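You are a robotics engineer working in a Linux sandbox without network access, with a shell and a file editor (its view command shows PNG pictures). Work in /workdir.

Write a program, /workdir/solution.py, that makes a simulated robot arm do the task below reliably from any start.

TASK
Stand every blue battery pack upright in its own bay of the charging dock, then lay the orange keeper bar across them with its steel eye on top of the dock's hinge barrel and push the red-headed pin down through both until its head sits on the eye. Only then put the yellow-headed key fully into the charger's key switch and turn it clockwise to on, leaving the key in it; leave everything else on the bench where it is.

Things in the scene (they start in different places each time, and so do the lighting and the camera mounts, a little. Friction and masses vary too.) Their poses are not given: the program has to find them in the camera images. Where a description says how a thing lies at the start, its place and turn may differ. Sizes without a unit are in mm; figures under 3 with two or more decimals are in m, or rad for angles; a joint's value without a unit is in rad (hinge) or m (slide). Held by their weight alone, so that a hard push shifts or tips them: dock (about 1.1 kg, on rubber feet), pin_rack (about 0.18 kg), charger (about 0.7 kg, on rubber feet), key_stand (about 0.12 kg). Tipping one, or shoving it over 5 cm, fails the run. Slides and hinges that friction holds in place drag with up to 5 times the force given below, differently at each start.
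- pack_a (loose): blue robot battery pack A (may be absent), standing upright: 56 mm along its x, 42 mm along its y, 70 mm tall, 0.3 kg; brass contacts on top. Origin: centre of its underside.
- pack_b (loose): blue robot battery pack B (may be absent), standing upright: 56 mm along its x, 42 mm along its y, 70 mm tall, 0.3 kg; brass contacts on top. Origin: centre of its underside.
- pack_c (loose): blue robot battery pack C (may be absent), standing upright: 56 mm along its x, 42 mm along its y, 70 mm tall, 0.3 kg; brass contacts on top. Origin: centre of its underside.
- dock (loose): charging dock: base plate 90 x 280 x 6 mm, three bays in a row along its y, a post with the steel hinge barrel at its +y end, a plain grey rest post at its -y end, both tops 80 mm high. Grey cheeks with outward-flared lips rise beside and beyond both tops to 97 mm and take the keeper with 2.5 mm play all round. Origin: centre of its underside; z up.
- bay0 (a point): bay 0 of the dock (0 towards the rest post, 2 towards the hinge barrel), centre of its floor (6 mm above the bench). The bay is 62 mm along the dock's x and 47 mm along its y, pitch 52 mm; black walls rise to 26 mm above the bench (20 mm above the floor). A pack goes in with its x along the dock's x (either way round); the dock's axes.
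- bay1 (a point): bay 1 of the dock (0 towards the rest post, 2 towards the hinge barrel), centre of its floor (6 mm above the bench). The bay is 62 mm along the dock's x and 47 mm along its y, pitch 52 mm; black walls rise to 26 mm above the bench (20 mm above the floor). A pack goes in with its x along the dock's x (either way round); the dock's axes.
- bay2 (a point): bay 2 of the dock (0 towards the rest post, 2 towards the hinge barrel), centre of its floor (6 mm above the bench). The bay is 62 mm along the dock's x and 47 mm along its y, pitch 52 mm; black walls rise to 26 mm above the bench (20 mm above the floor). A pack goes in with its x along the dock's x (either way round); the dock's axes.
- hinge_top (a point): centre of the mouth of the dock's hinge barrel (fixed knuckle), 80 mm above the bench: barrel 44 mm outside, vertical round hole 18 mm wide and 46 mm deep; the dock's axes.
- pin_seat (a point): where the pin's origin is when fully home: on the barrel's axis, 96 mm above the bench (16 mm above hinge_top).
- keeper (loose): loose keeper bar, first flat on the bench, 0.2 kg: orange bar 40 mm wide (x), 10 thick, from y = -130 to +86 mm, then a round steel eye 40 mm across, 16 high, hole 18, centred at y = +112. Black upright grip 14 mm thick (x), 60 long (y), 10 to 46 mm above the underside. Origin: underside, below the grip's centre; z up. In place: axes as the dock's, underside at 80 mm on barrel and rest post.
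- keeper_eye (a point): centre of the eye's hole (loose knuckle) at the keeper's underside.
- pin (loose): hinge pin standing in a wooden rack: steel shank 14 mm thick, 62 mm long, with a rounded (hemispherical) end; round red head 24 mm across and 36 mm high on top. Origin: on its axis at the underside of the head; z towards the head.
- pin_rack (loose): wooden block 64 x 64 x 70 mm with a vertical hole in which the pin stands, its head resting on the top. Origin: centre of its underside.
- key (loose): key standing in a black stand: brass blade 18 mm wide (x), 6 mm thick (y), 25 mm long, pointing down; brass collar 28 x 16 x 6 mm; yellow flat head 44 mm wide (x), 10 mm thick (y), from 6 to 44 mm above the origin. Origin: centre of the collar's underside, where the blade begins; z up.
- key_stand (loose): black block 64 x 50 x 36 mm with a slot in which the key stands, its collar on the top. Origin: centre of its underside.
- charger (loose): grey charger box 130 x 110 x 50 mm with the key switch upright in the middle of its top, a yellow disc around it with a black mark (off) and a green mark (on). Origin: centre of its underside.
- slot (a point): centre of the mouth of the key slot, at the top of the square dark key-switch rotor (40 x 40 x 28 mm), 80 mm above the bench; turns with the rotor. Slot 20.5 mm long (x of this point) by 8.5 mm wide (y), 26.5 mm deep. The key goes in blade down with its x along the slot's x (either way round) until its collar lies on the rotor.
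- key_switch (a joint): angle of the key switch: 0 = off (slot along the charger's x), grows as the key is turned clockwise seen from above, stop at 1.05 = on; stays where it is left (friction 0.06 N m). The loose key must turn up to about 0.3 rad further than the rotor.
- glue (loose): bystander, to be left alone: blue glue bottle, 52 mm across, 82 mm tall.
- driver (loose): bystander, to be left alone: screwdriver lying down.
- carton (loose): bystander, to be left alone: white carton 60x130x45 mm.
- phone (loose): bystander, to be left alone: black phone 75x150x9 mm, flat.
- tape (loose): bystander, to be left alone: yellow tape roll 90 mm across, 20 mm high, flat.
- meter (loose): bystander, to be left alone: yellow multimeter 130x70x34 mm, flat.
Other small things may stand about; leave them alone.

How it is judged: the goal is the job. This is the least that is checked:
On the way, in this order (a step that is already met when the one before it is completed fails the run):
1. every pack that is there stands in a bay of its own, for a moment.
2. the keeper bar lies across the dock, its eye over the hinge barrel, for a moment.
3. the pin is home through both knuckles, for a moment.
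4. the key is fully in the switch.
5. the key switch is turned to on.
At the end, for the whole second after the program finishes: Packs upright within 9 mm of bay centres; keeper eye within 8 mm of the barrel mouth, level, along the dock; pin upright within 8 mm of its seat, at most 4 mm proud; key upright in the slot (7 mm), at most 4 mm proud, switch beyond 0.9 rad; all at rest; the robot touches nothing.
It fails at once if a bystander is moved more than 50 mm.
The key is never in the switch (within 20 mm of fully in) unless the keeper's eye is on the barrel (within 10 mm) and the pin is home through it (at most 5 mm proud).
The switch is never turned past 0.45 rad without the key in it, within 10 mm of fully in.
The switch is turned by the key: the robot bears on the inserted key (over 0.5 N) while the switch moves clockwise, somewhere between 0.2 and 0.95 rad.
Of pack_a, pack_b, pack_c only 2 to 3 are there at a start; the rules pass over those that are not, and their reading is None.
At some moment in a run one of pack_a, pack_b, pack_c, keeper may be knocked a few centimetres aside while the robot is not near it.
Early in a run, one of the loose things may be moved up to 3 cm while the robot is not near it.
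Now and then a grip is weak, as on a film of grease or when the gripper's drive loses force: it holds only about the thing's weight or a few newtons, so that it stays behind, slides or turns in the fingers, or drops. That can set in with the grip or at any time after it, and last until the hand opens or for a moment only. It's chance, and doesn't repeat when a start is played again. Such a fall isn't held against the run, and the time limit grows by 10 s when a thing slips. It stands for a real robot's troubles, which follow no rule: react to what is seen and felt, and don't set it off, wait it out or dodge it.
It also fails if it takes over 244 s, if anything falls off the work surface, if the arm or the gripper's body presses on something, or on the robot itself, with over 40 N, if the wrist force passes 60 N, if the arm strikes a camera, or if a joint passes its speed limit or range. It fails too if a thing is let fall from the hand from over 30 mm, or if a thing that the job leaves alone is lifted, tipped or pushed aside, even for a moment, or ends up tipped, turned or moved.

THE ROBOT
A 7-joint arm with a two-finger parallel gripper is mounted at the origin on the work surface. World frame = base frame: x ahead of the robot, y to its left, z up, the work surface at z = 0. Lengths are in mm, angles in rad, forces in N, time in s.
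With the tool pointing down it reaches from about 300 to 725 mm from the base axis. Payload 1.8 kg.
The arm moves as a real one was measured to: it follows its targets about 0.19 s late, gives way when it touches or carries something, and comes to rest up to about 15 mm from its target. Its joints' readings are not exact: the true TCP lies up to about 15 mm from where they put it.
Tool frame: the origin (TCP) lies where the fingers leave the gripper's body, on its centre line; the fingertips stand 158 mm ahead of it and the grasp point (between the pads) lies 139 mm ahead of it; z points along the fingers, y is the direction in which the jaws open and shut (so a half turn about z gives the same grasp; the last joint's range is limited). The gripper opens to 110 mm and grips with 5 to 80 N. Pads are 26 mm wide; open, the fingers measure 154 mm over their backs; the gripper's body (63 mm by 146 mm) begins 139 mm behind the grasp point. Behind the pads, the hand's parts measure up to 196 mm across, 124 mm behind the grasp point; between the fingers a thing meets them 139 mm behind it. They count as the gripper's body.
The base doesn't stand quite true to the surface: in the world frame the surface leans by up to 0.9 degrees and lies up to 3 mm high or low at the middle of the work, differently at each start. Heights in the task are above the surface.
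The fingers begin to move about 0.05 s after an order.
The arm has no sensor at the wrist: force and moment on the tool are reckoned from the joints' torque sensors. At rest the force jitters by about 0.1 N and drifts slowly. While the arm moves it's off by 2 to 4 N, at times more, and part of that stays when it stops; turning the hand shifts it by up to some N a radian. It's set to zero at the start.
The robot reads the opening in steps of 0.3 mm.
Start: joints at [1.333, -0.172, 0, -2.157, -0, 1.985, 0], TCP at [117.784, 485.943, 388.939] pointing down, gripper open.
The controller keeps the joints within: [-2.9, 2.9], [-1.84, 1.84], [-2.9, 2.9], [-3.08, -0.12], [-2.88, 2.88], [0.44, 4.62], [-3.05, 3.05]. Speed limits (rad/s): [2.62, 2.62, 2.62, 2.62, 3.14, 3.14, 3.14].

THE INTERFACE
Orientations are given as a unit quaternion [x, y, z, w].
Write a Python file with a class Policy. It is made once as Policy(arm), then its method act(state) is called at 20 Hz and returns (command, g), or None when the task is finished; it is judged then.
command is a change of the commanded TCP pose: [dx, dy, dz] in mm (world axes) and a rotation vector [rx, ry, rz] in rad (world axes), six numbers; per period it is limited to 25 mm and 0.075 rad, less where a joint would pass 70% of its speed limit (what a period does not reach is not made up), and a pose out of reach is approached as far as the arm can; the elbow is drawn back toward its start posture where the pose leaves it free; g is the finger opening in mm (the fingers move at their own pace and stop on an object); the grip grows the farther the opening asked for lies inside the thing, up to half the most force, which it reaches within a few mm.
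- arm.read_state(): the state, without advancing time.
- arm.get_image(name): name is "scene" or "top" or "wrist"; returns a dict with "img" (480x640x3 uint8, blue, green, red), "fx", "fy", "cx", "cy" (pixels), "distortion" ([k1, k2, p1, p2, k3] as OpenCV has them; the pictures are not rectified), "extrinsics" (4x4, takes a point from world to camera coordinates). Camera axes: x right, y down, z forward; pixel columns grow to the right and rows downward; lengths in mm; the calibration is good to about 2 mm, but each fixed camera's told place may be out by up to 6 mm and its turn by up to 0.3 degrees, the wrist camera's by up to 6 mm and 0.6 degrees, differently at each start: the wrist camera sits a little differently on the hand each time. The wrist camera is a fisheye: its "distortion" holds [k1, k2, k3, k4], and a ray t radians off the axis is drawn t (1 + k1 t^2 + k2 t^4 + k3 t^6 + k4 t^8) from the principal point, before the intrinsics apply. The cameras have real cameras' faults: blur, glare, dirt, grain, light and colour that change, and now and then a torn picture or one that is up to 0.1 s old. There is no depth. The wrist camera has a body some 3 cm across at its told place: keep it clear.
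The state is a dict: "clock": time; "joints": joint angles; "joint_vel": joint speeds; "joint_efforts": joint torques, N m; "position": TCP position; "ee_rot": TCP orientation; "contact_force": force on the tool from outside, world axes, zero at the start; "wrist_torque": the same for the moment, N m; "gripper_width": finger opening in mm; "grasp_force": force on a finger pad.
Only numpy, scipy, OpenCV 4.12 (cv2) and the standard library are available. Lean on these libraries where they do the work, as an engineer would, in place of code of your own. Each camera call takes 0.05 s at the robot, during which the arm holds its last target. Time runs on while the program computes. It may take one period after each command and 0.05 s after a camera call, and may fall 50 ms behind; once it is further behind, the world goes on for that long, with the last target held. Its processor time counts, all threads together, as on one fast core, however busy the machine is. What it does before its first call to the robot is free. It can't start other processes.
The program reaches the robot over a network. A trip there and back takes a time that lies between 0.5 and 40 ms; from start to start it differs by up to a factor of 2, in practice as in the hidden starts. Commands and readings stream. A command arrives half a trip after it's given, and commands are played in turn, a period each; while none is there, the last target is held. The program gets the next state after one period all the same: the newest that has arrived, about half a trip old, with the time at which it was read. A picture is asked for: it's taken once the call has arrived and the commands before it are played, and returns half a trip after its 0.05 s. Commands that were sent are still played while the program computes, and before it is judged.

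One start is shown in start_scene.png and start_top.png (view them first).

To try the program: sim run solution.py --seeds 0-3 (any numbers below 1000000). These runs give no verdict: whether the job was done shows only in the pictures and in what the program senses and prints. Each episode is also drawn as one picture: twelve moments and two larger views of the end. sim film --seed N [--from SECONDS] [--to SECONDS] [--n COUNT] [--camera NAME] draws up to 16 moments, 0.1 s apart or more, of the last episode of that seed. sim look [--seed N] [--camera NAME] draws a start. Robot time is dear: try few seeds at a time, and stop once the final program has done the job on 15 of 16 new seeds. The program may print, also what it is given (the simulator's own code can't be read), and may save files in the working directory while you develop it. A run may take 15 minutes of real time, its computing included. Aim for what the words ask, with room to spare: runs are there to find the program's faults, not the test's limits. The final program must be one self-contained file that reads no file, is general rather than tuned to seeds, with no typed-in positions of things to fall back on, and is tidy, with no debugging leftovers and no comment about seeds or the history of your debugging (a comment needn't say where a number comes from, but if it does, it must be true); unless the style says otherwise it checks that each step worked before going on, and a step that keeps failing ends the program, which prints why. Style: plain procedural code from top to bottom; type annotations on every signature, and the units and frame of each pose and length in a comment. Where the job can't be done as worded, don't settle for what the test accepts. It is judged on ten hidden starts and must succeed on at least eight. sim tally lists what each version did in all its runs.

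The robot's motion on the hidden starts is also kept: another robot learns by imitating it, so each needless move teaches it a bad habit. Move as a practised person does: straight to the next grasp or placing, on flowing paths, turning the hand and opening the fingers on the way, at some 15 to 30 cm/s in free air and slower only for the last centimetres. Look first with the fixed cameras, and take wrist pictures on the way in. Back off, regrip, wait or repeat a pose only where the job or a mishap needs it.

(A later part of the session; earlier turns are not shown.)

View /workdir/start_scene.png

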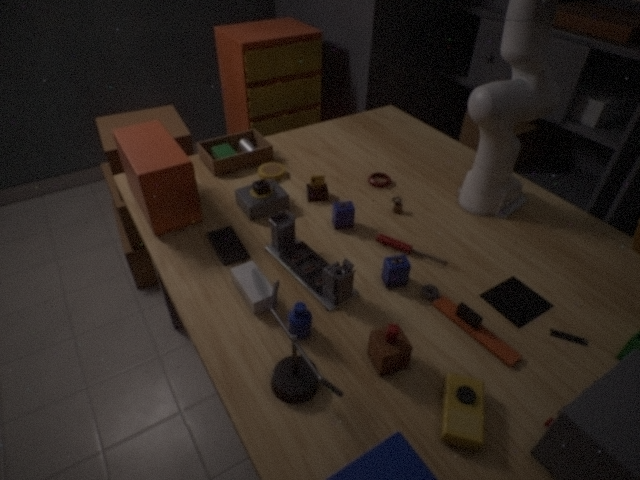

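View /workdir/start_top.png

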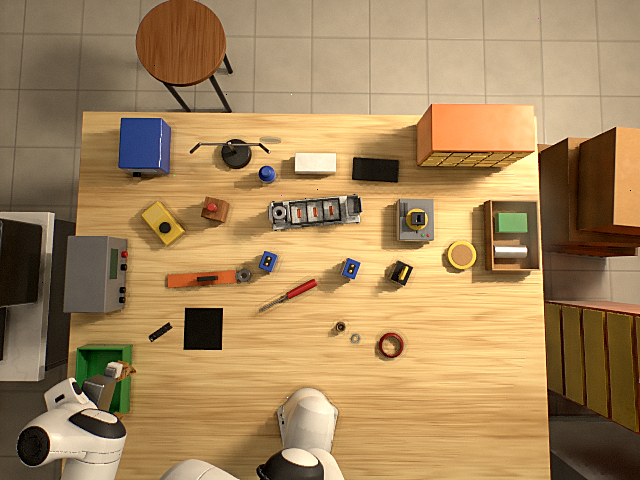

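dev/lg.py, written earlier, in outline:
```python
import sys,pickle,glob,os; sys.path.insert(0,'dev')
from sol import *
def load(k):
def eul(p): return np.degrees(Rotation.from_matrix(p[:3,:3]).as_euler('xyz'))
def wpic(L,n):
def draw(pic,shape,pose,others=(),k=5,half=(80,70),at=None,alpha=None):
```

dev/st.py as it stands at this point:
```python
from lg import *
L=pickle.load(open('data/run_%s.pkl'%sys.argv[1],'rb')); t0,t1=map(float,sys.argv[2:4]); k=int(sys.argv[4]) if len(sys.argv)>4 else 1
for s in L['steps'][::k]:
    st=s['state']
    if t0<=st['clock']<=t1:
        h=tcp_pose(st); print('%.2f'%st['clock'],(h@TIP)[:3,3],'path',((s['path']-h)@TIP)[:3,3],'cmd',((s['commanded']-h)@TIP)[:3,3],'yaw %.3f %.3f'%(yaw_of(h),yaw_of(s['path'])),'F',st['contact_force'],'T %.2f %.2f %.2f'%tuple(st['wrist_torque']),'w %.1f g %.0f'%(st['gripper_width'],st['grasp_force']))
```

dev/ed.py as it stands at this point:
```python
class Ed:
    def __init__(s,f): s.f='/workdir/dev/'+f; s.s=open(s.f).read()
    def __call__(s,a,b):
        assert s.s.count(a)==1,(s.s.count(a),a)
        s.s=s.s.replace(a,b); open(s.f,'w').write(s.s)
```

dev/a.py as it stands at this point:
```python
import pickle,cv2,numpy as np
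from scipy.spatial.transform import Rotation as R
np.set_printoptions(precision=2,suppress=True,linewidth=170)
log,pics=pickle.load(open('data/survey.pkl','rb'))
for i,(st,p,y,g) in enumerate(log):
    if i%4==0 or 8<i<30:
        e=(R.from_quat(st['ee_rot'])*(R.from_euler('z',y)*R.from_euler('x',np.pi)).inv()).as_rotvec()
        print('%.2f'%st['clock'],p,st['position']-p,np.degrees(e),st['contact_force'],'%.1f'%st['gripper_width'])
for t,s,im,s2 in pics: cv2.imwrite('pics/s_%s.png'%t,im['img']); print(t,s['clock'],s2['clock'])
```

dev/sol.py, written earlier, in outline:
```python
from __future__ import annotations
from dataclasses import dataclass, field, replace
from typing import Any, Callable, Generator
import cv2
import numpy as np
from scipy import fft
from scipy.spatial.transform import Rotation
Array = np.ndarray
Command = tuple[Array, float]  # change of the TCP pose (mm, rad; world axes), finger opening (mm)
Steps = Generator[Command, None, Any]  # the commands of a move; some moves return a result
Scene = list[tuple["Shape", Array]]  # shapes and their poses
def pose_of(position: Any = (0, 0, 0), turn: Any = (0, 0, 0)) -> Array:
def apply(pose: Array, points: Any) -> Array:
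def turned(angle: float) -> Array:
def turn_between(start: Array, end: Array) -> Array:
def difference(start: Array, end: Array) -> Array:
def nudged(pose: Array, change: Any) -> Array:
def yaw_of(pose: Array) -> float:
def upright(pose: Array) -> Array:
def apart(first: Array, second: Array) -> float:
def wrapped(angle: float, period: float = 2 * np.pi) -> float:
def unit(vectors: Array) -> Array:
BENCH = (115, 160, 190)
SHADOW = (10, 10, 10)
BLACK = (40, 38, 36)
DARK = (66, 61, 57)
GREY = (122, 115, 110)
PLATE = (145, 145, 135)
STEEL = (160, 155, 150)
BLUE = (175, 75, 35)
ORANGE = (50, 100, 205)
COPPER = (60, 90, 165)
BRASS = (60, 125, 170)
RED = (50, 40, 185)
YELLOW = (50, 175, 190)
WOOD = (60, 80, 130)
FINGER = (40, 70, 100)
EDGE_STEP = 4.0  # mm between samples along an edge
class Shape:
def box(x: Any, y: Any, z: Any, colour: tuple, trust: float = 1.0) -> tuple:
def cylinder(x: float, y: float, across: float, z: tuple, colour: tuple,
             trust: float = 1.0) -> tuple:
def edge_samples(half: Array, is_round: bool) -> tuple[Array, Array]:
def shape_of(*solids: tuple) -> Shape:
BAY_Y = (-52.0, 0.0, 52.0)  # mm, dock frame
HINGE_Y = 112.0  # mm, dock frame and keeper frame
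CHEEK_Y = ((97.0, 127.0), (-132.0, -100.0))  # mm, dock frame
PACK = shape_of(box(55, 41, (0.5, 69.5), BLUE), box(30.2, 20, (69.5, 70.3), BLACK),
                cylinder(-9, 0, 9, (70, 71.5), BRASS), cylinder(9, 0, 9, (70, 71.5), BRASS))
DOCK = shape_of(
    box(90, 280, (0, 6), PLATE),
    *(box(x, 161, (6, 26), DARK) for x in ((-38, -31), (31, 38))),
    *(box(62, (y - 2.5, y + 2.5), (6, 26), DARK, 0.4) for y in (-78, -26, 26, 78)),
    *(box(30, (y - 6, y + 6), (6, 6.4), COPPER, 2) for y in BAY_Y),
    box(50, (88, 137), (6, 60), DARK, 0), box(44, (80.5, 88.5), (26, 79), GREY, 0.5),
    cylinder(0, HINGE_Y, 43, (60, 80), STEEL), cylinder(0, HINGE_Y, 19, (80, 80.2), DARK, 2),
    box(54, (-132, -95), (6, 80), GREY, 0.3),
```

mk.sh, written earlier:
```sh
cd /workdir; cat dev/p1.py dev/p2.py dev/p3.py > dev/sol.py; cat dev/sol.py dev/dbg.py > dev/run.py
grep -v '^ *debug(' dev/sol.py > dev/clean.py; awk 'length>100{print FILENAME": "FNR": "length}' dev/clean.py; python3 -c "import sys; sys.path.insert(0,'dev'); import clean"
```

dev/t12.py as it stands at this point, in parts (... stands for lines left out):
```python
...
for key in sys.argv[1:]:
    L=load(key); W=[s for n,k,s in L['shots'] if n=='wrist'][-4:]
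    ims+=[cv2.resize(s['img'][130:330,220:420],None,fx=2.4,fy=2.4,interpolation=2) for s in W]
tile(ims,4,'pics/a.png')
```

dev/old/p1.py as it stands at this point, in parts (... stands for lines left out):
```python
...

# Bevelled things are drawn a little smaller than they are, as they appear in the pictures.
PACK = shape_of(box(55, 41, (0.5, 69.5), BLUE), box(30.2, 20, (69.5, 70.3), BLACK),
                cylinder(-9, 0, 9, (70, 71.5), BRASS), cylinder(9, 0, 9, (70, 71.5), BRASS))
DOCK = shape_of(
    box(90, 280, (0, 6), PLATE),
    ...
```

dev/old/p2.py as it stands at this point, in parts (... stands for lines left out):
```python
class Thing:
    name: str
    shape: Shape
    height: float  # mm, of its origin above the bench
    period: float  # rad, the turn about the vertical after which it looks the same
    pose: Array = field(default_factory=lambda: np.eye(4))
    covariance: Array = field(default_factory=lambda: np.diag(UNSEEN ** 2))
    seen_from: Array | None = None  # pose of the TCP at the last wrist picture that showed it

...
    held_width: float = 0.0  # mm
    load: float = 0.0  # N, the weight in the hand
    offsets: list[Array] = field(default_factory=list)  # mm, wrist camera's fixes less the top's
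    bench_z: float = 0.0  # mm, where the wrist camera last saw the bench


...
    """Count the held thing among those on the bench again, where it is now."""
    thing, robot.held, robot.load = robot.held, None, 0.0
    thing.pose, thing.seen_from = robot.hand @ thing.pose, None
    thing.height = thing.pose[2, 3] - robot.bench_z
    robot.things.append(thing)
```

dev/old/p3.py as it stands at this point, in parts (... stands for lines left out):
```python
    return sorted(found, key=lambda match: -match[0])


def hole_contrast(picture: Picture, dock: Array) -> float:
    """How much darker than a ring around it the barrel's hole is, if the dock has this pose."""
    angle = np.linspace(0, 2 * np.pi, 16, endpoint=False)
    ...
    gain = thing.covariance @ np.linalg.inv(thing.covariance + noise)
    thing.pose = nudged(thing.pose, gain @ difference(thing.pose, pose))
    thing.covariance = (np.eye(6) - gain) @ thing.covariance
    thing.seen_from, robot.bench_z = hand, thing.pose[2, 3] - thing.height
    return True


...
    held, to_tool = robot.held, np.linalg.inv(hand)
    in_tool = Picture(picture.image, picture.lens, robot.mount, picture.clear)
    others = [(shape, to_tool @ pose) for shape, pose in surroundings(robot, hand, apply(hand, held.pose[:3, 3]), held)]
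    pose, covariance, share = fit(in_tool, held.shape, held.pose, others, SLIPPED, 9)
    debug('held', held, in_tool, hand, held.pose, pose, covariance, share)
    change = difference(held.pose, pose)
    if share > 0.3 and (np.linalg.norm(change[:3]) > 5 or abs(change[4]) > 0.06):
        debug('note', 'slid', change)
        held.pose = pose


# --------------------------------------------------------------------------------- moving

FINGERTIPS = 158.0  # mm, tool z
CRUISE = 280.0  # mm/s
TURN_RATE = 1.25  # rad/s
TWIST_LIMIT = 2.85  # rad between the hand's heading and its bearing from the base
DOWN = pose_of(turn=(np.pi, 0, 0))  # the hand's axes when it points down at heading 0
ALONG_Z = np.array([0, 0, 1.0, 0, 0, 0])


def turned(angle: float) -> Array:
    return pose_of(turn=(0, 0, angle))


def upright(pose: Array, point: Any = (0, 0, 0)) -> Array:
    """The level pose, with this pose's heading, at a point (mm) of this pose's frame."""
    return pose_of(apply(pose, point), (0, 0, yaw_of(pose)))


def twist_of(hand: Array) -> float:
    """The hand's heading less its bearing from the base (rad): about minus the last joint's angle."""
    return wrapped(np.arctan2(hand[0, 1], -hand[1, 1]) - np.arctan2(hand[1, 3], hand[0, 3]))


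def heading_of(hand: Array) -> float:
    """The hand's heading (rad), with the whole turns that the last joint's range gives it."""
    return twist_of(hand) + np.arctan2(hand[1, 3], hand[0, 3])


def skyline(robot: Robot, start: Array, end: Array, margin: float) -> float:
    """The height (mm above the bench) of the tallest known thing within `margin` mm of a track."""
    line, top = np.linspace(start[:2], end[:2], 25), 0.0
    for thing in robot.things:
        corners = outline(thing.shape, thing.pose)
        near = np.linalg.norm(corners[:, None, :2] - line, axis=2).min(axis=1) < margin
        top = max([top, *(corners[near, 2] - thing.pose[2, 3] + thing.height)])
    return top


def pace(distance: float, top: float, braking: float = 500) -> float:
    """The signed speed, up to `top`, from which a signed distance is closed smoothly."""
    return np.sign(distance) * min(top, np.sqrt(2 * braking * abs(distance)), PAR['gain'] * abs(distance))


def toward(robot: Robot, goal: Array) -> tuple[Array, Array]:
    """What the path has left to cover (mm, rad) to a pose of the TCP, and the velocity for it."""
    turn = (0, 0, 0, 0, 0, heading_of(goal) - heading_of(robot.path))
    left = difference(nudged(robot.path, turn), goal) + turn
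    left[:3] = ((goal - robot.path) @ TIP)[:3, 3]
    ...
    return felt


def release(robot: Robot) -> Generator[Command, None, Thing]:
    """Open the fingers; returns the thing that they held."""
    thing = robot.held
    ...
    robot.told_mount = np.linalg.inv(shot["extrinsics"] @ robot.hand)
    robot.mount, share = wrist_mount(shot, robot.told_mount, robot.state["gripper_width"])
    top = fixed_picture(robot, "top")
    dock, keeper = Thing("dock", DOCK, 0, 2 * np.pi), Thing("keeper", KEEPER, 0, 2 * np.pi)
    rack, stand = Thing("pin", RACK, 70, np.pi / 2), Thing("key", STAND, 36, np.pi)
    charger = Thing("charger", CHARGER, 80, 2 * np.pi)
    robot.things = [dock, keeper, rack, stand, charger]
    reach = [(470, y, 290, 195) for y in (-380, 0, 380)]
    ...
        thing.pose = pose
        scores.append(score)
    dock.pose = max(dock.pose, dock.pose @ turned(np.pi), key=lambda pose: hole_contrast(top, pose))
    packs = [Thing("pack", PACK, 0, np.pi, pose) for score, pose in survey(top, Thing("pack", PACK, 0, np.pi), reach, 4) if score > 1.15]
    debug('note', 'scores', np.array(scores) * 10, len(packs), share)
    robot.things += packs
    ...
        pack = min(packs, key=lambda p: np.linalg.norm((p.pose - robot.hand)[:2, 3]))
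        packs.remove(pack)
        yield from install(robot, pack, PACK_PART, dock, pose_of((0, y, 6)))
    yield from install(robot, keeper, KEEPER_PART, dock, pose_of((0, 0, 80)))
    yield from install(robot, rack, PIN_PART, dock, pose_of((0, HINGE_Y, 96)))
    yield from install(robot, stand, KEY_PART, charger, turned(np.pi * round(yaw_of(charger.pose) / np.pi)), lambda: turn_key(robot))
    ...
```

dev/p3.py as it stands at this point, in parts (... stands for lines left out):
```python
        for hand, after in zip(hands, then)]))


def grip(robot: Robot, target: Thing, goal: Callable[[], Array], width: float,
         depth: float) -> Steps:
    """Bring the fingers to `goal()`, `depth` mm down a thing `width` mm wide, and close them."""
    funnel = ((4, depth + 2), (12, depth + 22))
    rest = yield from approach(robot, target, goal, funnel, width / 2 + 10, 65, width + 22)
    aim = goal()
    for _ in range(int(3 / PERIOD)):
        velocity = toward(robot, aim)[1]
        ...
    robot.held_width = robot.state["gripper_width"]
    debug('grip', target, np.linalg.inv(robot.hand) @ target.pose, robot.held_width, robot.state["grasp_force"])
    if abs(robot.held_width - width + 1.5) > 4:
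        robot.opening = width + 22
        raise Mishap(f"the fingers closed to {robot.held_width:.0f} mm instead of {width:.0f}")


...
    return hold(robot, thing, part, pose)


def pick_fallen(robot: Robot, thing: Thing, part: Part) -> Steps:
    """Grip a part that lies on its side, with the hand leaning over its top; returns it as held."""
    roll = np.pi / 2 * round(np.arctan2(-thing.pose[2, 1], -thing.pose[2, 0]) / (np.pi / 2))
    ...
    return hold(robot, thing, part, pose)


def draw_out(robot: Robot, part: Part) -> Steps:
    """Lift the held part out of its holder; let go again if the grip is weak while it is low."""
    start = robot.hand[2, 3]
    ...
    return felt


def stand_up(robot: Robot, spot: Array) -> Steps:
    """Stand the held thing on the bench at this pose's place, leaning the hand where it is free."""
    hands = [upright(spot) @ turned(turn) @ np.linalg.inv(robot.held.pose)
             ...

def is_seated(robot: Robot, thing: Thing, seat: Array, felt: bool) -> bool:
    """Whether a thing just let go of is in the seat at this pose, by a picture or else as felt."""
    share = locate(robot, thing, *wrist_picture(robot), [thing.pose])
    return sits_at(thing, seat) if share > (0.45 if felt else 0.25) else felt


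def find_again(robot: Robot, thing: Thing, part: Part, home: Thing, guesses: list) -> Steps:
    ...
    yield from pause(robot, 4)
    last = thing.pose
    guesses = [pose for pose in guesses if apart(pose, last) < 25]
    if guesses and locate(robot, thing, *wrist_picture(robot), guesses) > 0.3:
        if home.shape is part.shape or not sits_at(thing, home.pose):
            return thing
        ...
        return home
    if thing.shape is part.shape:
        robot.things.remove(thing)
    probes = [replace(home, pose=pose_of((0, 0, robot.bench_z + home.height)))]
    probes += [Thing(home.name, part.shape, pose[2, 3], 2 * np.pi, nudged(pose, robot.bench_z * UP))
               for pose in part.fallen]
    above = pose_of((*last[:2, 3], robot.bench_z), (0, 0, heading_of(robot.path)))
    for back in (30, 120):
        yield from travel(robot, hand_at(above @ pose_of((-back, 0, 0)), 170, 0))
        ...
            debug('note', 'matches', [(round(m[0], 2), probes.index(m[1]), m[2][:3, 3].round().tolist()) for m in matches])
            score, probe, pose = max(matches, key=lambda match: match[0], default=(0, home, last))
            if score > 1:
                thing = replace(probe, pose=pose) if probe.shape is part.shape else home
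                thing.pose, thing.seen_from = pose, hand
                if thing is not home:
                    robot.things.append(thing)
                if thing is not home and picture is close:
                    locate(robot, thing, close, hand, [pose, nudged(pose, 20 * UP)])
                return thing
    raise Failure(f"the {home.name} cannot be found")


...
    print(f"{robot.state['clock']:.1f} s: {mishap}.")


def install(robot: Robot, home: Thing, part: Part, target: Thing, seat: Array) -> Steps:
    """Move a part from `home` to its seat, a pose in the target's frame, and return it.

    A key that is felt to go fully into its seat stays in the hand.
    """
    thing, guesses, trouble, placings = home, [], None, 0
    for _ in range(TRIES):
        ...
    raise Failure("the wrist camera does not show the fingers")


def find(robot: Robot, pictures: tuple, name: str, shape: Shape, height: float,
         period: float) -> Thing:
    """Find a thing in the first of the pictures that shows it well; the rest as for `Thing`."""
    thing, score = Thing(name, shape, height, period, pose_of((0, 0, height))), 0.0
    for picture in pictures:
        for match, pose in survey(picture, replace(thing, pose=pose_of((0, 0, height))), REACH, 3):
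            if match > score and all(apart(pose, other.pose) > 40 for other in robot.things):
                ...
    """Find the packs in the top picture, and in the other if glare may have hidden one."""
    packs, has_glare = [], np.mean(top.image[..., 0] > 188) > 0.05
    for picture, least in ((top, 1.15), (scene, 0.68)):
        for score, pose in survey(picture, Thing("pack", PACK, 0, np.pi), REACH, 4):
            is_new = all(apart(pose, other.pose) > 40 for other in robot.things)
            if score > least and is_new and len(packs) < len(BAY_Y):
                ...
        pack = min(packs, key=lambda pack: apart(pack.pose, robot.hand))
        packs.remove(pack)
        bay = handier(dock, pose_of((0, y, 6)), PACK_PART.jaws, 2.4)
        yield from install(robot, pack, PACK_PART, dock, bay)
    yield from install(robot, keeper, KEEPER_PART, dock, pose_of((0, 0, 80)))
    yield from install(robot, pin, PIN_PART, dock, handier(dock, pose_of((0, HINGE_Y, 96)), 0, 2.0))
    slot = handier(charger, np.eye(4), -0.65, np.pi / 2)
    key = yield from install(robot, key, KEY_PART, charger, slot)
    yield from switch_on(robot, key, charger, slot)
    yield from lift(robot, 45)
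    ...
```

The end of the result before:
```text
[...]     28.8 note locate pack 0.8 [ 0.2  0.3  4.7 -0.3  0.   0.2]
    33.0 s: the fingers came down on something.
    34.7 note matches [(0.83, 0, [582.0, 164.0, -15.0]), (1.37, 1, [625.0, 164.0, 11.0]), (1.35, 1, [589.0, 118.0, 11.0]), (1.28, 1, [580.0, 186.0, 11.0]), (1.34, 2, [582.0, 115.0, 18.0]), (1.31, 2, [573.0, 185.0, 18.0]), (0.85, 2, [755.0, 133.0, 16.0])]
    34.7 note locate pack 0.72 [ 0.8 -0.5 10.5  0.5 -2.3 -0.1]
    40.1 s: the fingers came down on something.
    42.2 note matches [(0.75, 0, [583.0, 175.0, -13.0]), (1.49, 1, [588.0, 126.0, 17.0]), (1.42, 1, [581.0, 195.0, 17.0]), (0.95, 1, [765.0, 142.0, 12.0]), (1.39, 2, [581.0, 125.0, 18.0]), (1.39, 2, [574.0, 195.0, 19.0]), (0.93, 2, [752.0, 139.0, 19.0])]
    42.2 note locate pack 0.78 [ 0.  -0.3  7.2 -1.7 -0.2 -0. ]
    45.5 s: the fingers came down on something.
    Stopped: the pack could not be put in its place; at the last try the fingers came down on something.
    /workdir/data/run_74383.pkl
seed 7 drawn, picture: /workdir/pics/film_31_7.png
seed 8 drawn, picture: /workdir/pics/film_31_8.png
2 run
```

```bash
cd /workdir && export OMP_NUM_THREADS=1 OPENBLAS_NUM_THREADS=1 && cat > dev/t12.py <<'E'
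from lg import *
ims=[]
for key,ts in (a.split(':') for a in sys.argv[1:]):
    L=load(key); W=[(L['steps'][min(k,len(L['steps'])-1)]['state']['clock'],s) for n,k,s in L['shots'] if n=='wrist']
    for t in map(float,ts.split(',')):
        tt,s=min(W,key=lambda w:abs(w[0]-t)); im=cv2.resize(s['img'][60:360,170:470],None,fx=1.6,fy=1.6,interpolation=2)
        ims.append(cv2.putText(im,'%s %.1f'%(key,tt),(5,20),0,.6,(0,255,0),2))
tile(ims,4,'pics/a.png')
E
python3 dev/t12.py 81801:7.2,17,18.6,22,27.7,31.7,36,43 74383:6.4,7.4,9.5,12
```

View /workdir/pics/a.png

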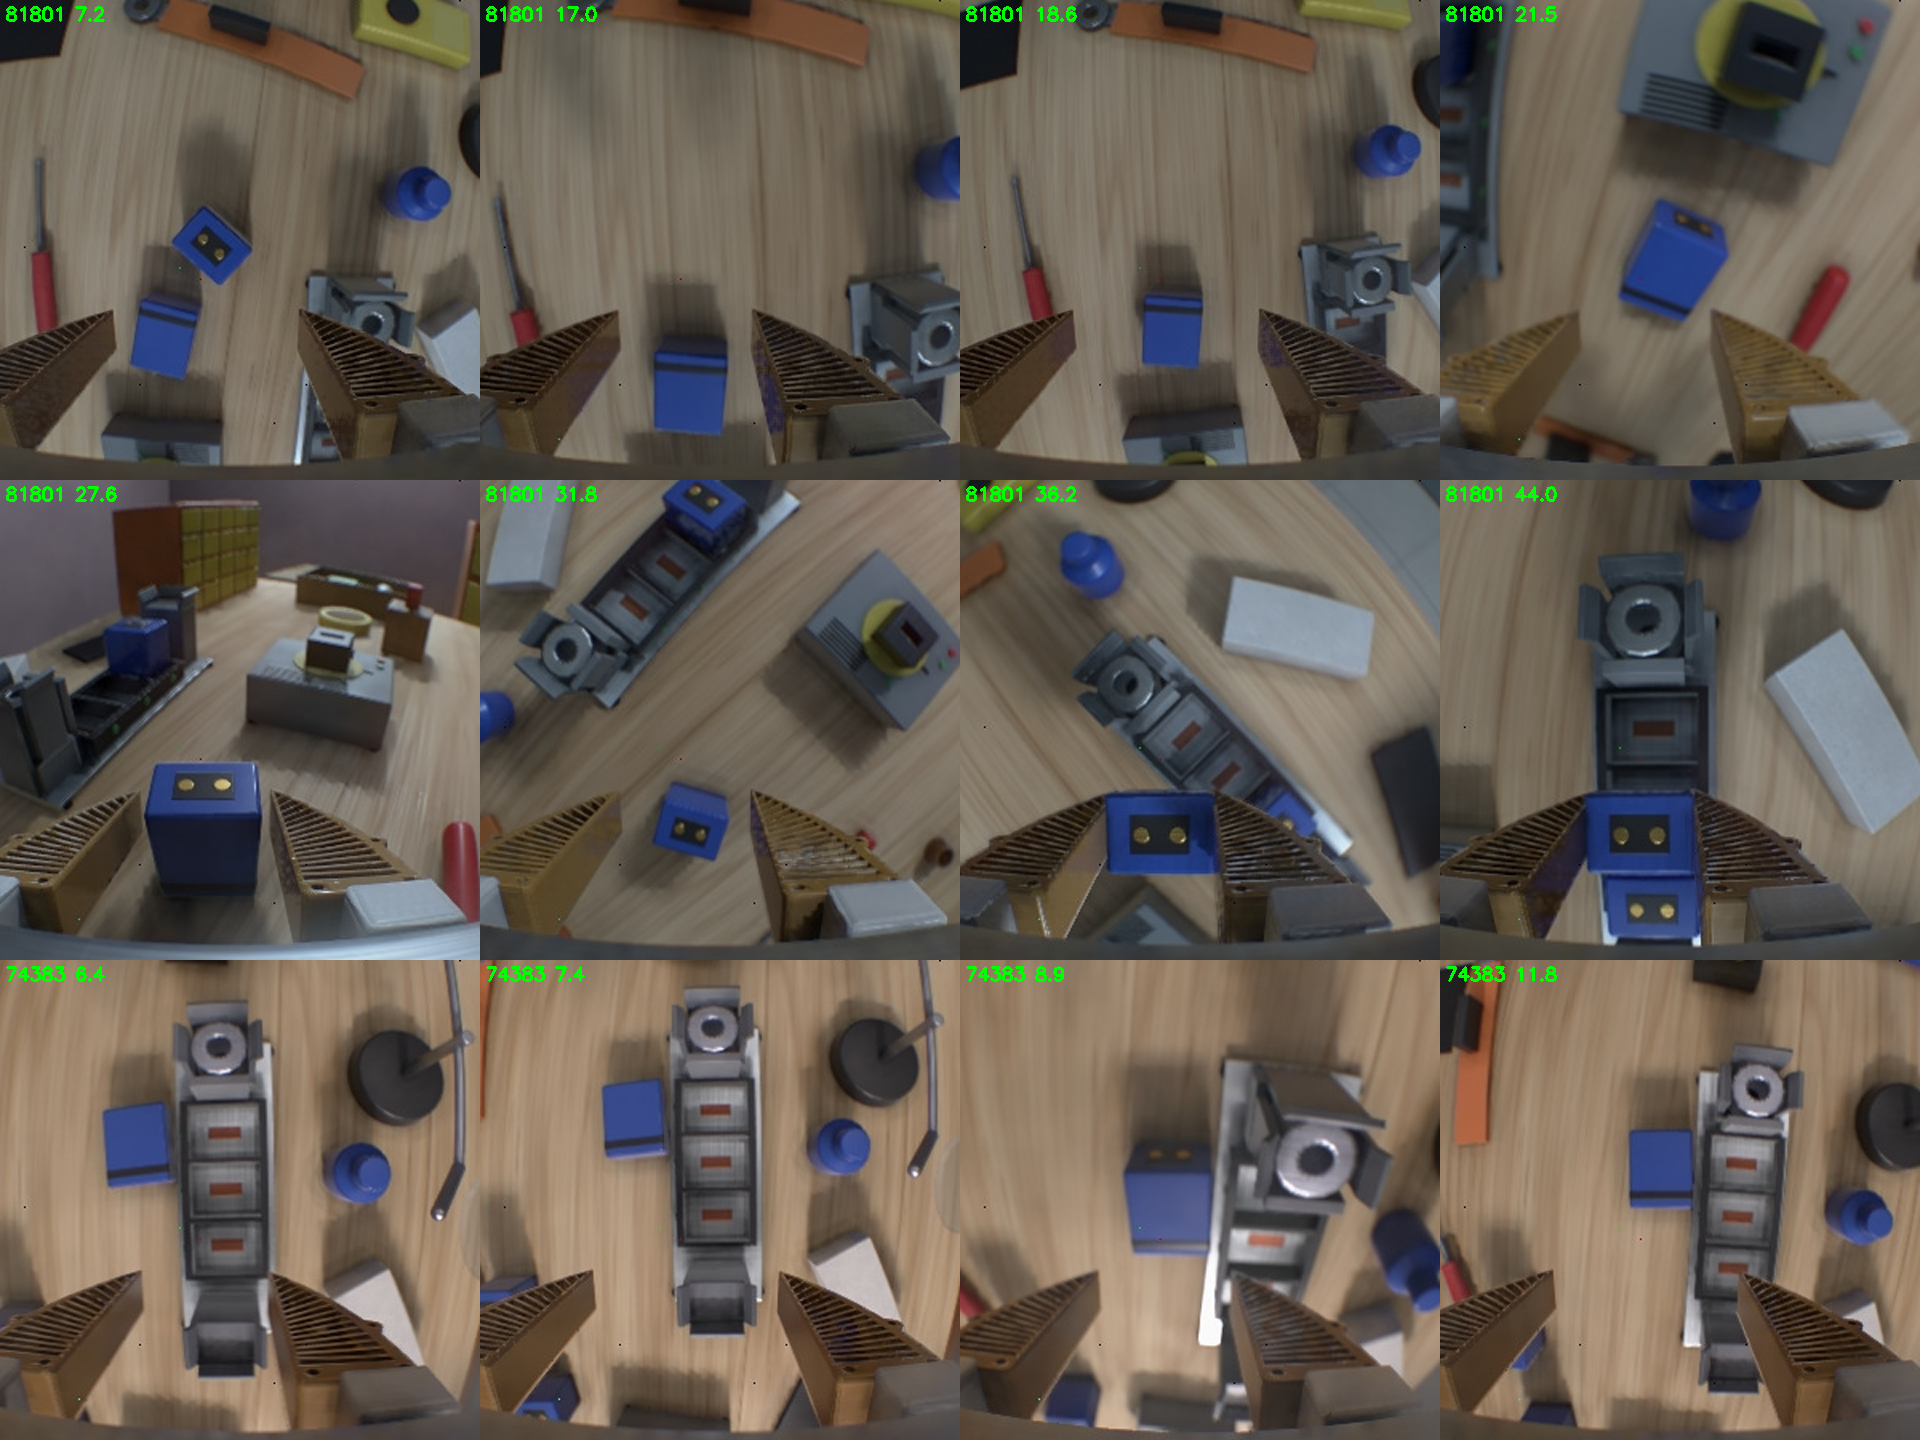

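```bash
cd /workdir && export OMP_NUM_THREADS=1 OPENBLAS_NUM_THREADS=1 && python3 dev/st.py 81801 30.3 31.6 | cut -c1-40,95-200; python3 - <<'E'
import sys; sys.path.insert(0,'dev'); from ed import Ed
r=Ed('p1.py')
r('''                cylinder(-9, 0, 9, (70, 71.5), BRASS), cylinder(9, 0, 9, (70, 71.5), BRASS))''','''                cylinder(-9, 0, 9, (70, 71.5), BRASS), cylinder(9, 0, 9, (70, 71.5), BRASS),
                box(55.2, 41.2, (7.5, 15.5), BLACK, 0.3))''')
r=Ed('p2.py')
r("    height: float  # mm, of its origin above the bench\n","")
r("    pose: Array = field(default_factory=lambda: np.eye(4))\n    cov","    pose: Array\n    cov")
r("    thing.height = thing.pose[2, 3] - robot.bench_z\n","")
r("bench_z: float = 0.0  # mm, where the wrist camera last saw the bench","bench_z: float = 0.0  # mm, where the wrist camera last saw the bench under the dock")
r=Ed('p3.py')
r("    thing.seen_from, robot.bench_z = hand, thing.pose[2, 3] - thing.height\n","    thing.seen_from = hand\n    if thing.shape is DOCK:\n        robot.bench_z = thing.pose[2, 3]\n")
a=r.s.index("    pose, covariance, share = fit(in_tool"); b=r.s.index("def hole_contrast")
r(r.s[a:b],'''    pose, covariance, share = fit(in_tool, held.shape, held.pose, others, SLIPPED, 9)
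    noticeable = np.maximum(3 * np.sqrt(np.diag(covariance)), (3, 3, 5, 0.1, 0.06, 0.1))
    if is_large and (share < 0.5 or (np.abs(difference(held.pose, pose)) > noticeable).any()):
        pads = pose_of((0, 0, FINGERTIPS - 13))
        for slide, swing in ((14, 0), (3, -0.2), (3, 0.2), (3, -0.4), (3, 0.4)):
            start = nudged(pads, (0, 0, slide, 0, swing, 0)) @ np.linalg.inv(pads) @ held.pose
            other = fit(in_tool, held.shape, start, others, SLIPPED * (2, 1, 1, 1, 2, 1), 9)
            if other[2] > share + 0.05:
                pose, _, share = other
    debug('held', held, in_tool, hand, held.pose, pose, covariance, share)
    if share > 0.5 and (np.abs(difference(held.pose, pose)) > noticeable).any():
        debug('note', 'slid', difference(held.pose, pose) * [1, 1, 1, 57, 57, 57], share)
        held.pose = pose


def locate(robot: Robot, thing: Thing, picture: Picture, hand: Array, guesses: list,
           tipped: bool = False) -> bool:
    """Take the thing's pose from a wrist picture, near one of these poses; whether it is there.

    With `tipped`, the thing may also lean on something by up to about 0.5 rad.
    """
    best, middle = (0.0, thing.pose), pose_of(thing.shape.centre[0])
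    angle = min(0.3, 20 / radius_of(thing.shape, np.eye(4)))
    tilts = [(0, 0), (angle, 0), (-angle, 0), (0, angle), (0, -angle)] if tipped else [(0, 0)]
    for guess in guesses:
        others = surroundings(robot, hand, guess, thing)
        for tilt in tilts:
            start = nudged(guess @ middle, (0, 0, 0, *tilt, 0)) @ np.linalg.inv(middle)
            spread = np.array([5, 5, 8, *np.full(3, 0.4 * angle if any(tilt) else 0.02)])
            pose, _, share = fit(picture, thing.shape, start, others, spread, 9)
            share = (share - 0.12 * any(tilt)) * shows_colour(picture, thing.shape, pose)
            best = max(best, (share, pose), key=lambda match: match[0])
    debug('note', 'locate', thing.name, best[0], difference(guesses[0], best[1]) * [1, 1, 1, 57, 57, 57])
    if best[0] < (0.5 if thing.shape in (PACK, KEEPER) else 0.3):
        return False
    thing.pose, thing.covariance, thing.seen_from = best[1], np.diag(UNSEEN ** 2), hand
    return True


''')
r('''    """The height (mm above the bench) of the tallest known thing within `margin` mm of a track."""
    line, top = np.linspace(start[:2], end[:2], 25), 0.0
    for thing in robot.things:
        corners = outline(thing.shape, thing.pose)
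        near = np.linalg.norm(corners[:, None, :2] - line, axis=2).min(axis=1) < margin
        top = max([top, *(corners[near, 2] - thing.pose[2, 3] + thing.height)])
    return top
''','''    """The height (mm above the bench) of the tallest known thing within `margin` mm of a track."""
    line = np.linspace(start[:2], end[:2], 25)
    corners = np.vstack([outline(thing.shape, thing.pose) for thing in robot.things])
    near = np.linalg.norm(corners[:, None, :2] - line, axis=2).min(axis=1) < margin
    return max(corners[near, 2] - robot.bench_z, default=0.0)


def clearance(robot: Robot, hand: Array, opening: float, skip: Thing) -> float:
    """The least distance (mm, below 0 inside) of the hand at a pose from the other known things."""
    points = [(x, side * (opening / 2 + y), z) for side in (-1, 1) for x in (-13, 0, 13)
              for z in range(158, 20, -8) for y in (1, min(5 + 0.42 * (158 - z), 45))]
    points += [(x, y, z) for x in (-32, 32) for y in range(-98, 99, 28) for z in (15, -40)]
    points = apply(hand, [*points, robot.mount[:3, 3] + (20, 0, 15)])
    gaps = [np.abs(apply(np.linalg.inv(thing.pose), points)[:, None] - thing.shape.centre)
            - thing.shape.half for thing in robot.things if thing is not skip]
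    return min(gap.max(axis=2).min() for gap in gaps)
''')
r('''def grip(robot: Robot, target: Thing, goal: Callable[[], Array], width: float,
         depth: float) -> Steps:
    """Bring the fingers to `goal()`, `depth` mm down a thing `width` mm wide, and close them."""
    funnel = ((4, depth + 2), (12, depth + 22))
    rest = yield from approach(robot, target, goal, funnel, width / 2 + 10, 65, width + 22)
''','''def grip(robot: Robot, target: Thing, goal: Callable[[], Array], width: float, depth: float,
         spare: float = 22) -> Steps:
    """Bring the fingers to `goal()`, `depth` mm down a thing `width` mm wide, and close them.

    On the way they stand `spare` mm wider than that.
    """
    funnel = ((spare / 5.5, depth + 2), (12, depth + 22))
    rest = yield from approach(robot, target, goal, funnel, width / 2 + 10, 65, width + spare)
''')
r("        robot.opening = width + 22\n","        robot.opening = width + spare\n")
a=r.s.index("def pick_fallen"); b=r.s.index("def draw_out")
r(r.s[a:b],'''def fallen_grips(part: Part, pose: Array) -> list[tuple[Array, float]]:
    """Grips for a part on its side at this pose: (TCP's pose in the part's frame, width in mm).

    The best come first. They lean over its top; the others only serve to shift it.
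    """
    roll = np.pi / 2 * round(np.arctan2(-pose[2, 1], -pose[2, 0]) / (np.pi / 2))
    thick, wide, long = np.abs(part.shape.half[0] @ turned(roll)[:3, :3])  # mm, half of each
    middle = pose_of(part.shape.centre[0], (0, 0, roll))
    ways = [(LEAN, 0, wide), (0, 0, wide), (0, np.pi, wide)]
    ways += [(0, turn, long) for turn in (-np.pi / 2, np.pi / 2) if part is PACK_PART]
    grips = []
    for lean, turn, half in ways:
        for lowest in (min(thick, 22), max(thick - 17, 0) * -1.5 + 4):  # mm below its middle
            beyond = (min(lowest, thick) - PAD_HALF * np.sin(lean)) / np.cos(lean)
            hand = (middle @ pose_of((0, 0, 8 * np.sin(lean)), (0, lean - np.pi / 2, 0))
                    @ turned(turn) @ DOWN @ pose_of((0, 0, beyond - FINGERTIPS)))
            grips.append((hand, 2 * half))
    return grips


def is_workable(hand: Array) -> bool:
    """Whether the arm takes a leaning hand to this pose of the TCP with room to spare."""
    return 290 < np.linalg.norm(apply(hand, FLANGE)[:2]) < 720 and abs(twist_of(hand)) < 2.6


def pick_fallen(robot: Robot, thing: Thing, part: Part) -> Steps:
    """Grip a part that lies on its side, in the best way there is room for; returns it as held."""
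    grips = fallen_grips(part, thing.pose)
    merits = [min(clearance(robot, thing.pose @ hand, width + 14, thing), 1) - 0.3 * rank
              - 100 * (not is_workable(thing.pose @ hand))
              for rank, (hand, width) in enumerate(grips)]
    hand, width = grips[int(np.argmax(merits))]
    debug('note', 'merits', np.array(merits))
    depth = np.ptp(outline(part.shape, thing.pose)[:, 2])
    yield from grip(robot, thing, lambda: thing.pose @ hand, width, depth, 14)
    pose = np.linalg.inv(hand)
    pose[:3, 3] += difference(pose, np.linalg.inv(robot.hand) @ thing.pose)[:3] * (1, 0, 1)
    return hold(robot, thing, part, pose)


''')
r('''        for lowest in (min(thick, 22), max(thick - 17, 0) * -1.5 + 4):  # mm below its middle
            beyond = (min(lowest, thick) - PAD_HALF * np.sin(lean)) / np.cos(lean)
''','''        for down in (min(2 * thick, 36), min(1.5 * thick, 14)):  # mm, from its top to the pads' end
            beyond = (down - thick - PAD_HALF * np.sin(lean)) / np.cos(lean)
''')
a=r.s.index("def stand_up"); b=r.s.index("def release")
r(r.s[a:b],'''def set_down(robot: Robot, part: Part, resting: Array) -> Steps:
    """Put the held part on the bench at this pose, turned so that a leaning hand has most room."""
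    held = robot.held
    poses = [nudged(resting, (0, 0, 0, 0, 0, turn)) for turn in np.arange(0, 2 * np.pi, np.pi / 6)]
    goals = [pose @ np.linalg.inv(held.pose) for pose in poses]
    leaning = goals if resting[2, 2] > 0.7 else [
        pose @ fallen_grips(part, pose)[0][0] for pose in poses]
    merits = [min(clearance(robot, hand, 80, held), 25) / 5 - 100 * (not is_workable(hand))
              - abs(heading_of(goal) - heading_of(robot.path)) - 100 * (not is_workable(goal))
              for goal, hand in zip(goals, leaning)]
    goal = goals[int(np.argmax(merits))]
    rest = yield from approach(robot, None, lambda: goal, ((5, 23), (12, 60)), 0, 32, robot.opening)
    yield from press_home(robot, goal, 36, rest)


''')
r('''    share = locate(robot, thing, *wrist_picture(robot), [thing.pose])
    return sits_at(thing, seat) if share > (0.45 if felt else 0.25) else felt
''','''    is_seen = locate(robot, thing, *wrist_picture(robot), [thing.pose])
    return sits_at(thing, seat) if is_seen else felt
''')
r("locate(robot, thing, *wrist_picture(robot), guesses) > 0.3:","locate(robot, thing, *wrist_picture(robot), guesses):")
r('''    probes = [replace(home, pose=pose_of((0, 0, robot.bench_z + home.height)))]
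    probes += [Thing(home.name, part.shape, pose[2, 3], 2 * np.pi, nudged(pose, robot.bench_z * UP))
               for pose in part.fallen]
''','''    probes = [replace(home, pose=upright(home.pose))]
    probes += [Thing(home.name, part.shape, 2 * np.pi, nudged(pose, robot.bench_z * UP))
               for pose in part.fallen]
''')
r('''                thing = replace(probe, pose=pose) if probe.shape is part.shape else home
                thing.pose, thing.seen_from = pose, hand
                if thing is not home:
                    robot.things.append(thing)
                if thing is not home and picture is close:
                    locate(robot, thing, close, hand, [pose, nudged(pose, 20 * UP)])
                return thing
''','''                if probe.shape is not part.shape:
                    home.pose = pose
                    return home
                thing = replace(home, shape=part.shape, pose=pose, seen_from=hand)
                robot.things.append(thing)
                # It may lie on something, and so be nearer to the camera.
                sight = np.r_[(picture.camera - pose)[:3, 3], 0, 0, 0]
                higher = [nudged(pose, sight * rise / sight[2]) for rise in (0, 22, 48)]
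                locate(robot, thing, close, hand, higher, True)
                return thing
''')
r('''def install(robot: Robot, home: Thing, part: Part, target: Thing, seat: Array) -> Steps:
    """Move a part from `home` to its seat, a pose in the target's frame, and return it.

    A key that is felt to go fully into its seat stays in the hand.
''','''def install(robot: Robot, home: Thing, part: Part, target: Thing, seat: Array,
            vacated: Thing) -> Steps:
    """Move a part from `home` to its seat, a pose in the target's frame, and return it.

    A key that is felt to go fully into its seat stays in the hand. A part that falls over can be
    set down for a new grip where `vacated` stood at first.
''')
r('''            if part is PACK_PART and is_leaning(thing):  # the bays leave no room for that
                yield from stand_up(robot, home.pose)
''','''            is_flat = thing.pose[2, 2] > -0.25
            if is_flat or part is PACK_PART and is_leaning(thing):  # no room for that in the bays
                resting = upright(vacated.pose)
                if is_flat:
                    lies = max(part.fallen, key=lambda pose: abs(pose[2, :2] @ taken.pose[2, :2]))
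                    resting = resting @ lies @ pose_of(-part.shape.centre[0])
                yield from set_down(robot, part, resting)
''')
r('''def find(robot: Robot, pictures: tuple, name: str, shape: Shape, height: float,
         period: float) -> Thing:
    """Find a thing in the first of the pictures that shows it well; the rest as for `Thing`."""
    thing, score = Thing(name, shape, height, period, pose_of((0, 0, height))), 0.0
''','''def find(robot: Robot, pictures: tuple, name: str, shape: Shape, period: float,
         height: float) -> Thing:
    """Find a thing, its origin `height` mm above the bench, in the first picture that shows it."""
    thing, score = Thing(name, shape, period, np.eye(4)), 0.0
''')
r('Thing("pack", PACK, 0, np.pi), REACH','Thing("pack", PACK, np.pi, np.eye(4)), REACH')
r('Thing("pack", PACK, 0, np.pi, pose)','Thing("pack", PACK, np.pi, pose)')
r('DOCK, 0, 2 * np.pi)','DOCK, 2 * np.pi, 0)'); r('CHARGER, 80, 2 * np.pi)','CHARGER, 2 * np.pi, 80)'); r('KEEPER, 0, 2 * np.pi)','KEEPER, 2 * np.pi, 0)'); r('STAND, 36, np.pi)','STAND, np.pi, 36)'); r('RACK, 70, np.pi / 2)','RACK, np.pi / 2, 70)')
r("PACK_PART, dock, bay)","PACK_PART, dock, bay, pack)")
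r("KEEPER_PART, dock, pose_of((0, 0, 80)))","KEEPER_PART, dock, pose_of((0, 0, 80)), keeper)")
r("    yield from install(robot, pin, PIN_PART, dock, handier(dock, pose_of((0, HINGE_Y, 96)), 0, 2.0))","    hinge = handier(dock, pose_of((0, HINGE_Y, 96)), 0, 2.0)\n    yield from install(robot, pin, PIN_PART, dock, hinge, keeper)")
r("KEY_PART, charger, slot)","KEY_PART, charger, slot, keeper)")
E
sh dev/mk.sh; cat > dev/t13.py <<'E'
from lg import *
import sol
sol.debug=lambda *a: print('   ',*a[1:])
ims=[]
for key,t,name in (a.split(':') for a in sys.argv[1:]):
    L=load(key); t=float(t); part=dict(pack=PACK_PART,key=KEY_PART,pin=PIN_PART,keeper=KEEPER_PART)[name]
    n=min((i for i,s in enumerate(L['shots']) if s[0]=='wrist'),key=lambda i:abs(L['steps'][min(L['shots'][i][1],len(L['steps'])-1)]['state']['clock']-t))
    pic,hand=wpic(L,n); xy=(hand@TIP)[:2,3]
    rests=list(part.fallen)+([np.eye(4)] if name in('pack','keeper') else [])
    m=[(s,i,p) for i,r in enumerate(rests) for s,p in survey(pic,Thing(name,part.shape,2*np.pi,nudged(r,3*UP)),[(*xy,170,170)],3)]
    m.sort(key=lambda m:-m[0]); print(key,t,[('%.2f'%s,i,p[:2,3].round().tolist(),shows_colour(pic,part.shape,p)) for s,i,p in m[:5]])
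    ims.append(draw(pic,part.shape,m[0][2],k=4,half=(55,55)))
tile(ims,4,'pics/a.png')
E
python3 dev/t13.py 01542:57.1:key 01542:58.7:key 36249:64.3:key 36249:65.8:key 81801:7.2:pack 81801:18.6:pack 74383:7.4:pack 74383:11.8:pack
```

View /workdir/pics/a.png

```text
30.33 [500.1  46.7  41.4] path [ -1.   - [-4.  -2.9  1.7] T -0.36 0.26 -0.25 w 78.1 g 0
30.38 [499.8  46.4  36.7] path [ -0.7  - [-3.  -3.   1.1] T -0.38 0.19 -0.25 w 78.1 g 0
30.43 [499.3  46.3  32.1] path [-0.2 -0.3.  -2.5  1.5] T -0.32 0.11 -0.20 w 78.1 g 0
30.48 [498.8  46.2  28. ] path [ 0.3  0. -2.1  2. ] T -0.29 0.14 -0.19 w 78.1 g 0
30.53 [498.4  46.   24.5] path [0.7 0.1  0.9] T -0.23 0.19 -0.18 w 78.1 g 0
30.58 [498.3  46.   22. ] path [0.9 0.2  0.9] T -0.28 0.17 -0.20 w 73.2 g 0
30.63 [498.2  46.   20.4] path [0.9 0.2  7.3] T -1.35 1.91 -0.17 w 58.5 g 3
30.68 [498.3  46.2  20.4] path [ 0.8 -0. -1.4 -0.7] T -0.13 -0.05 -0.19 w 54.7 g 40
30.73 [498.4  46.3  20.5] path [ 0.7 -0. -1.5 -1.4] T -0.20 0.18 -0.19 w 54.7 g 40
30.78 [498.3  46.3  20.4] path [ 0.9 -0. -1.8 -0.7] T -0.19 0.22 -0.19 w 54.7 g 40
30.83 [498.4  46.4  20.6] path [ 0.7 -0. -1.9 -2.7] T -0.25 0.37 -0.19 w 54.7 g 40
30.88 [498.9  46.4  21.7] path [ 0.3 -0. -2.  -3.6] T -0.21 0.18 -0.20 w 54.7 g 40
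30.93 [498.8  46.3  23.9] path [ 0.3 -0. -1.8 -4.9] T -0.17 0.31 -0.17 w 54.7 g 40
30.98 [498.6  46.4  27.7] path [ 0.5 -0. -2.2 -4.8] T -0.25 0.39 -0.22 w 54.7 g 40
31.03 [499.   46.6  33.1] path [ 0.3 -0. -2.5 -5.1] T -0.26 0.32 -0.21 w 54.7 g 40
31.08 [499.8  46.9  40. ] path [ 0.5 -1. -2.9 -5.3] T -0.28 0.32 -0.24 w 54.7 g 40
31.13 [500.8  47.3  48.1] path [ 1.3 -3. -3.  -4.9] T -0.30 0.18 -0.24 w 54.7 g 40
31.18 [501.8  47.6  57.4] path [ 2.9 -5. -3.3 -4.1] T -0.38 -0.00 -0.23 w 54.1 g 41
31.23 [502.7  47.7  67.8] path [ 5.3 -8.2.2 -2.8 -3.9] T -0.29 0.17 -0.22 w 54.9 g 23
31.28 [503.9  47.5  79.3] path [  8.2 -1 [-2.9 -2.9 -3.1] T -0.32 0.24 -0.26 w 54.9 g 22
31.33 [505.2  46.9  91.4] path [ 11.3 -1 [-3.2 -2.3 -2. ] T -0.27 0.25 -0.24 w 54.1 g 22
31.38 [506.9  45.9 103.7] path [ 14.3 -1 [-3.2 -2.1 -1.4] T -0.25 0.34 -0.23 w 51.1 g 9
31.43 [509.3  44.2 115.8] path [ 15.2 -1 [-2.8 -2.4 -0.7] T -0.25 0.34 -0.22 w 47.9 g 0
31.48 [512.4  42.1 127.1] path [ 13.9 -1 [-4.  -2.3  0. ] T -0.25 0.50 -0.25 w 46.5 g 0
31.53 [516.1  39.2 136.5] path [ 10.7 -1 [-2.7 -3.3  1.1] T -0.37 0.31 -0.27 w 51.1 g 0
31.58 [519.7  35.7 143. ] path [  7.1 -13.2 -2.9  1.3] T -0.33 0.37 -0.22 w 65.3 g 0
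01542 57.1 [('0.74', 1, [410.0, -385.0], True), ('0.73', 1, [579.0, -366.0], True), ('0.73', 1, [460.0, -445.0], True), ('0.57', 0, [469.0, -444.0], True), ('0.50', 0, [490.0, -474.0], True)]
01542 58.7 [('0.84', 1, [585.0, -365.0], True), ('0.80', 1, [486.0, -450.0], True), ('0.78', 1, [506.0, -488.0], True), ('0.51', 0, [500.0, -458.0], True), ('0.51', 0, [512.0, -503.0], True)]
36249 64.3 [('0.82', 1, [637.0, -415.0], True), ('0.73', 1, [588.0, -423.0], True), ('0.69', 0, [534.0, -374.0], True), ('0.66', 1, [459.0, -488.0], True), ('0.55', 0, [528.0, -413.0], True)]
36249 65.8 [('0.74', 1, [439.0, -453.0], True), ('0.68', 1, [456.0, -486.0], True), ('0.65', 1, [645.0, -410.0], True), ('0.62', 0, [473.0, -479.0], True), ('0.59', 0, [531.0, -411.0], True)]
81801 7.2 [('1.65', 2, [528.0, 71.0], True), ('1.60', 0, [495.0, 9.0], True), ('1.17', 0, [486.0, -61.0], True), ('1.14', 1, [503.0, 12.0], True), ('0.91', 1, [673.0, 137.0], True)]
81801 18.6 [('1.61', 0, [494.0, 8.0], True), ('1.20', 0, [447.0, -29.0], True), ('1.19', 0, [486.0, -61.0], True), ('1.14', 1, [501.0, 12.0], True), ('0.87', 1, [480.0, -57.0], True)]
74383 7.4 [('1.42', 0, [589.0, 111.0], True), ('1.14', 1, [586.0, 108.0], True), ('1.09', 0, [581.0, 180.0], True), ('0.91', 0, [736.0, 142.0], True), ('0.86', 1, [730.0, 118.0], True)]
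74383 11.8 [('1.62', 0, [589.0, 113.0], True), ('1.53', 0, [580.0, 183.0], True), ('1.30', 1, [583.0, 113.0], True), ('1.13', 1, [626.0, 166.0], True), ('0.90', 0, [749.0, 151.0], True)]
```

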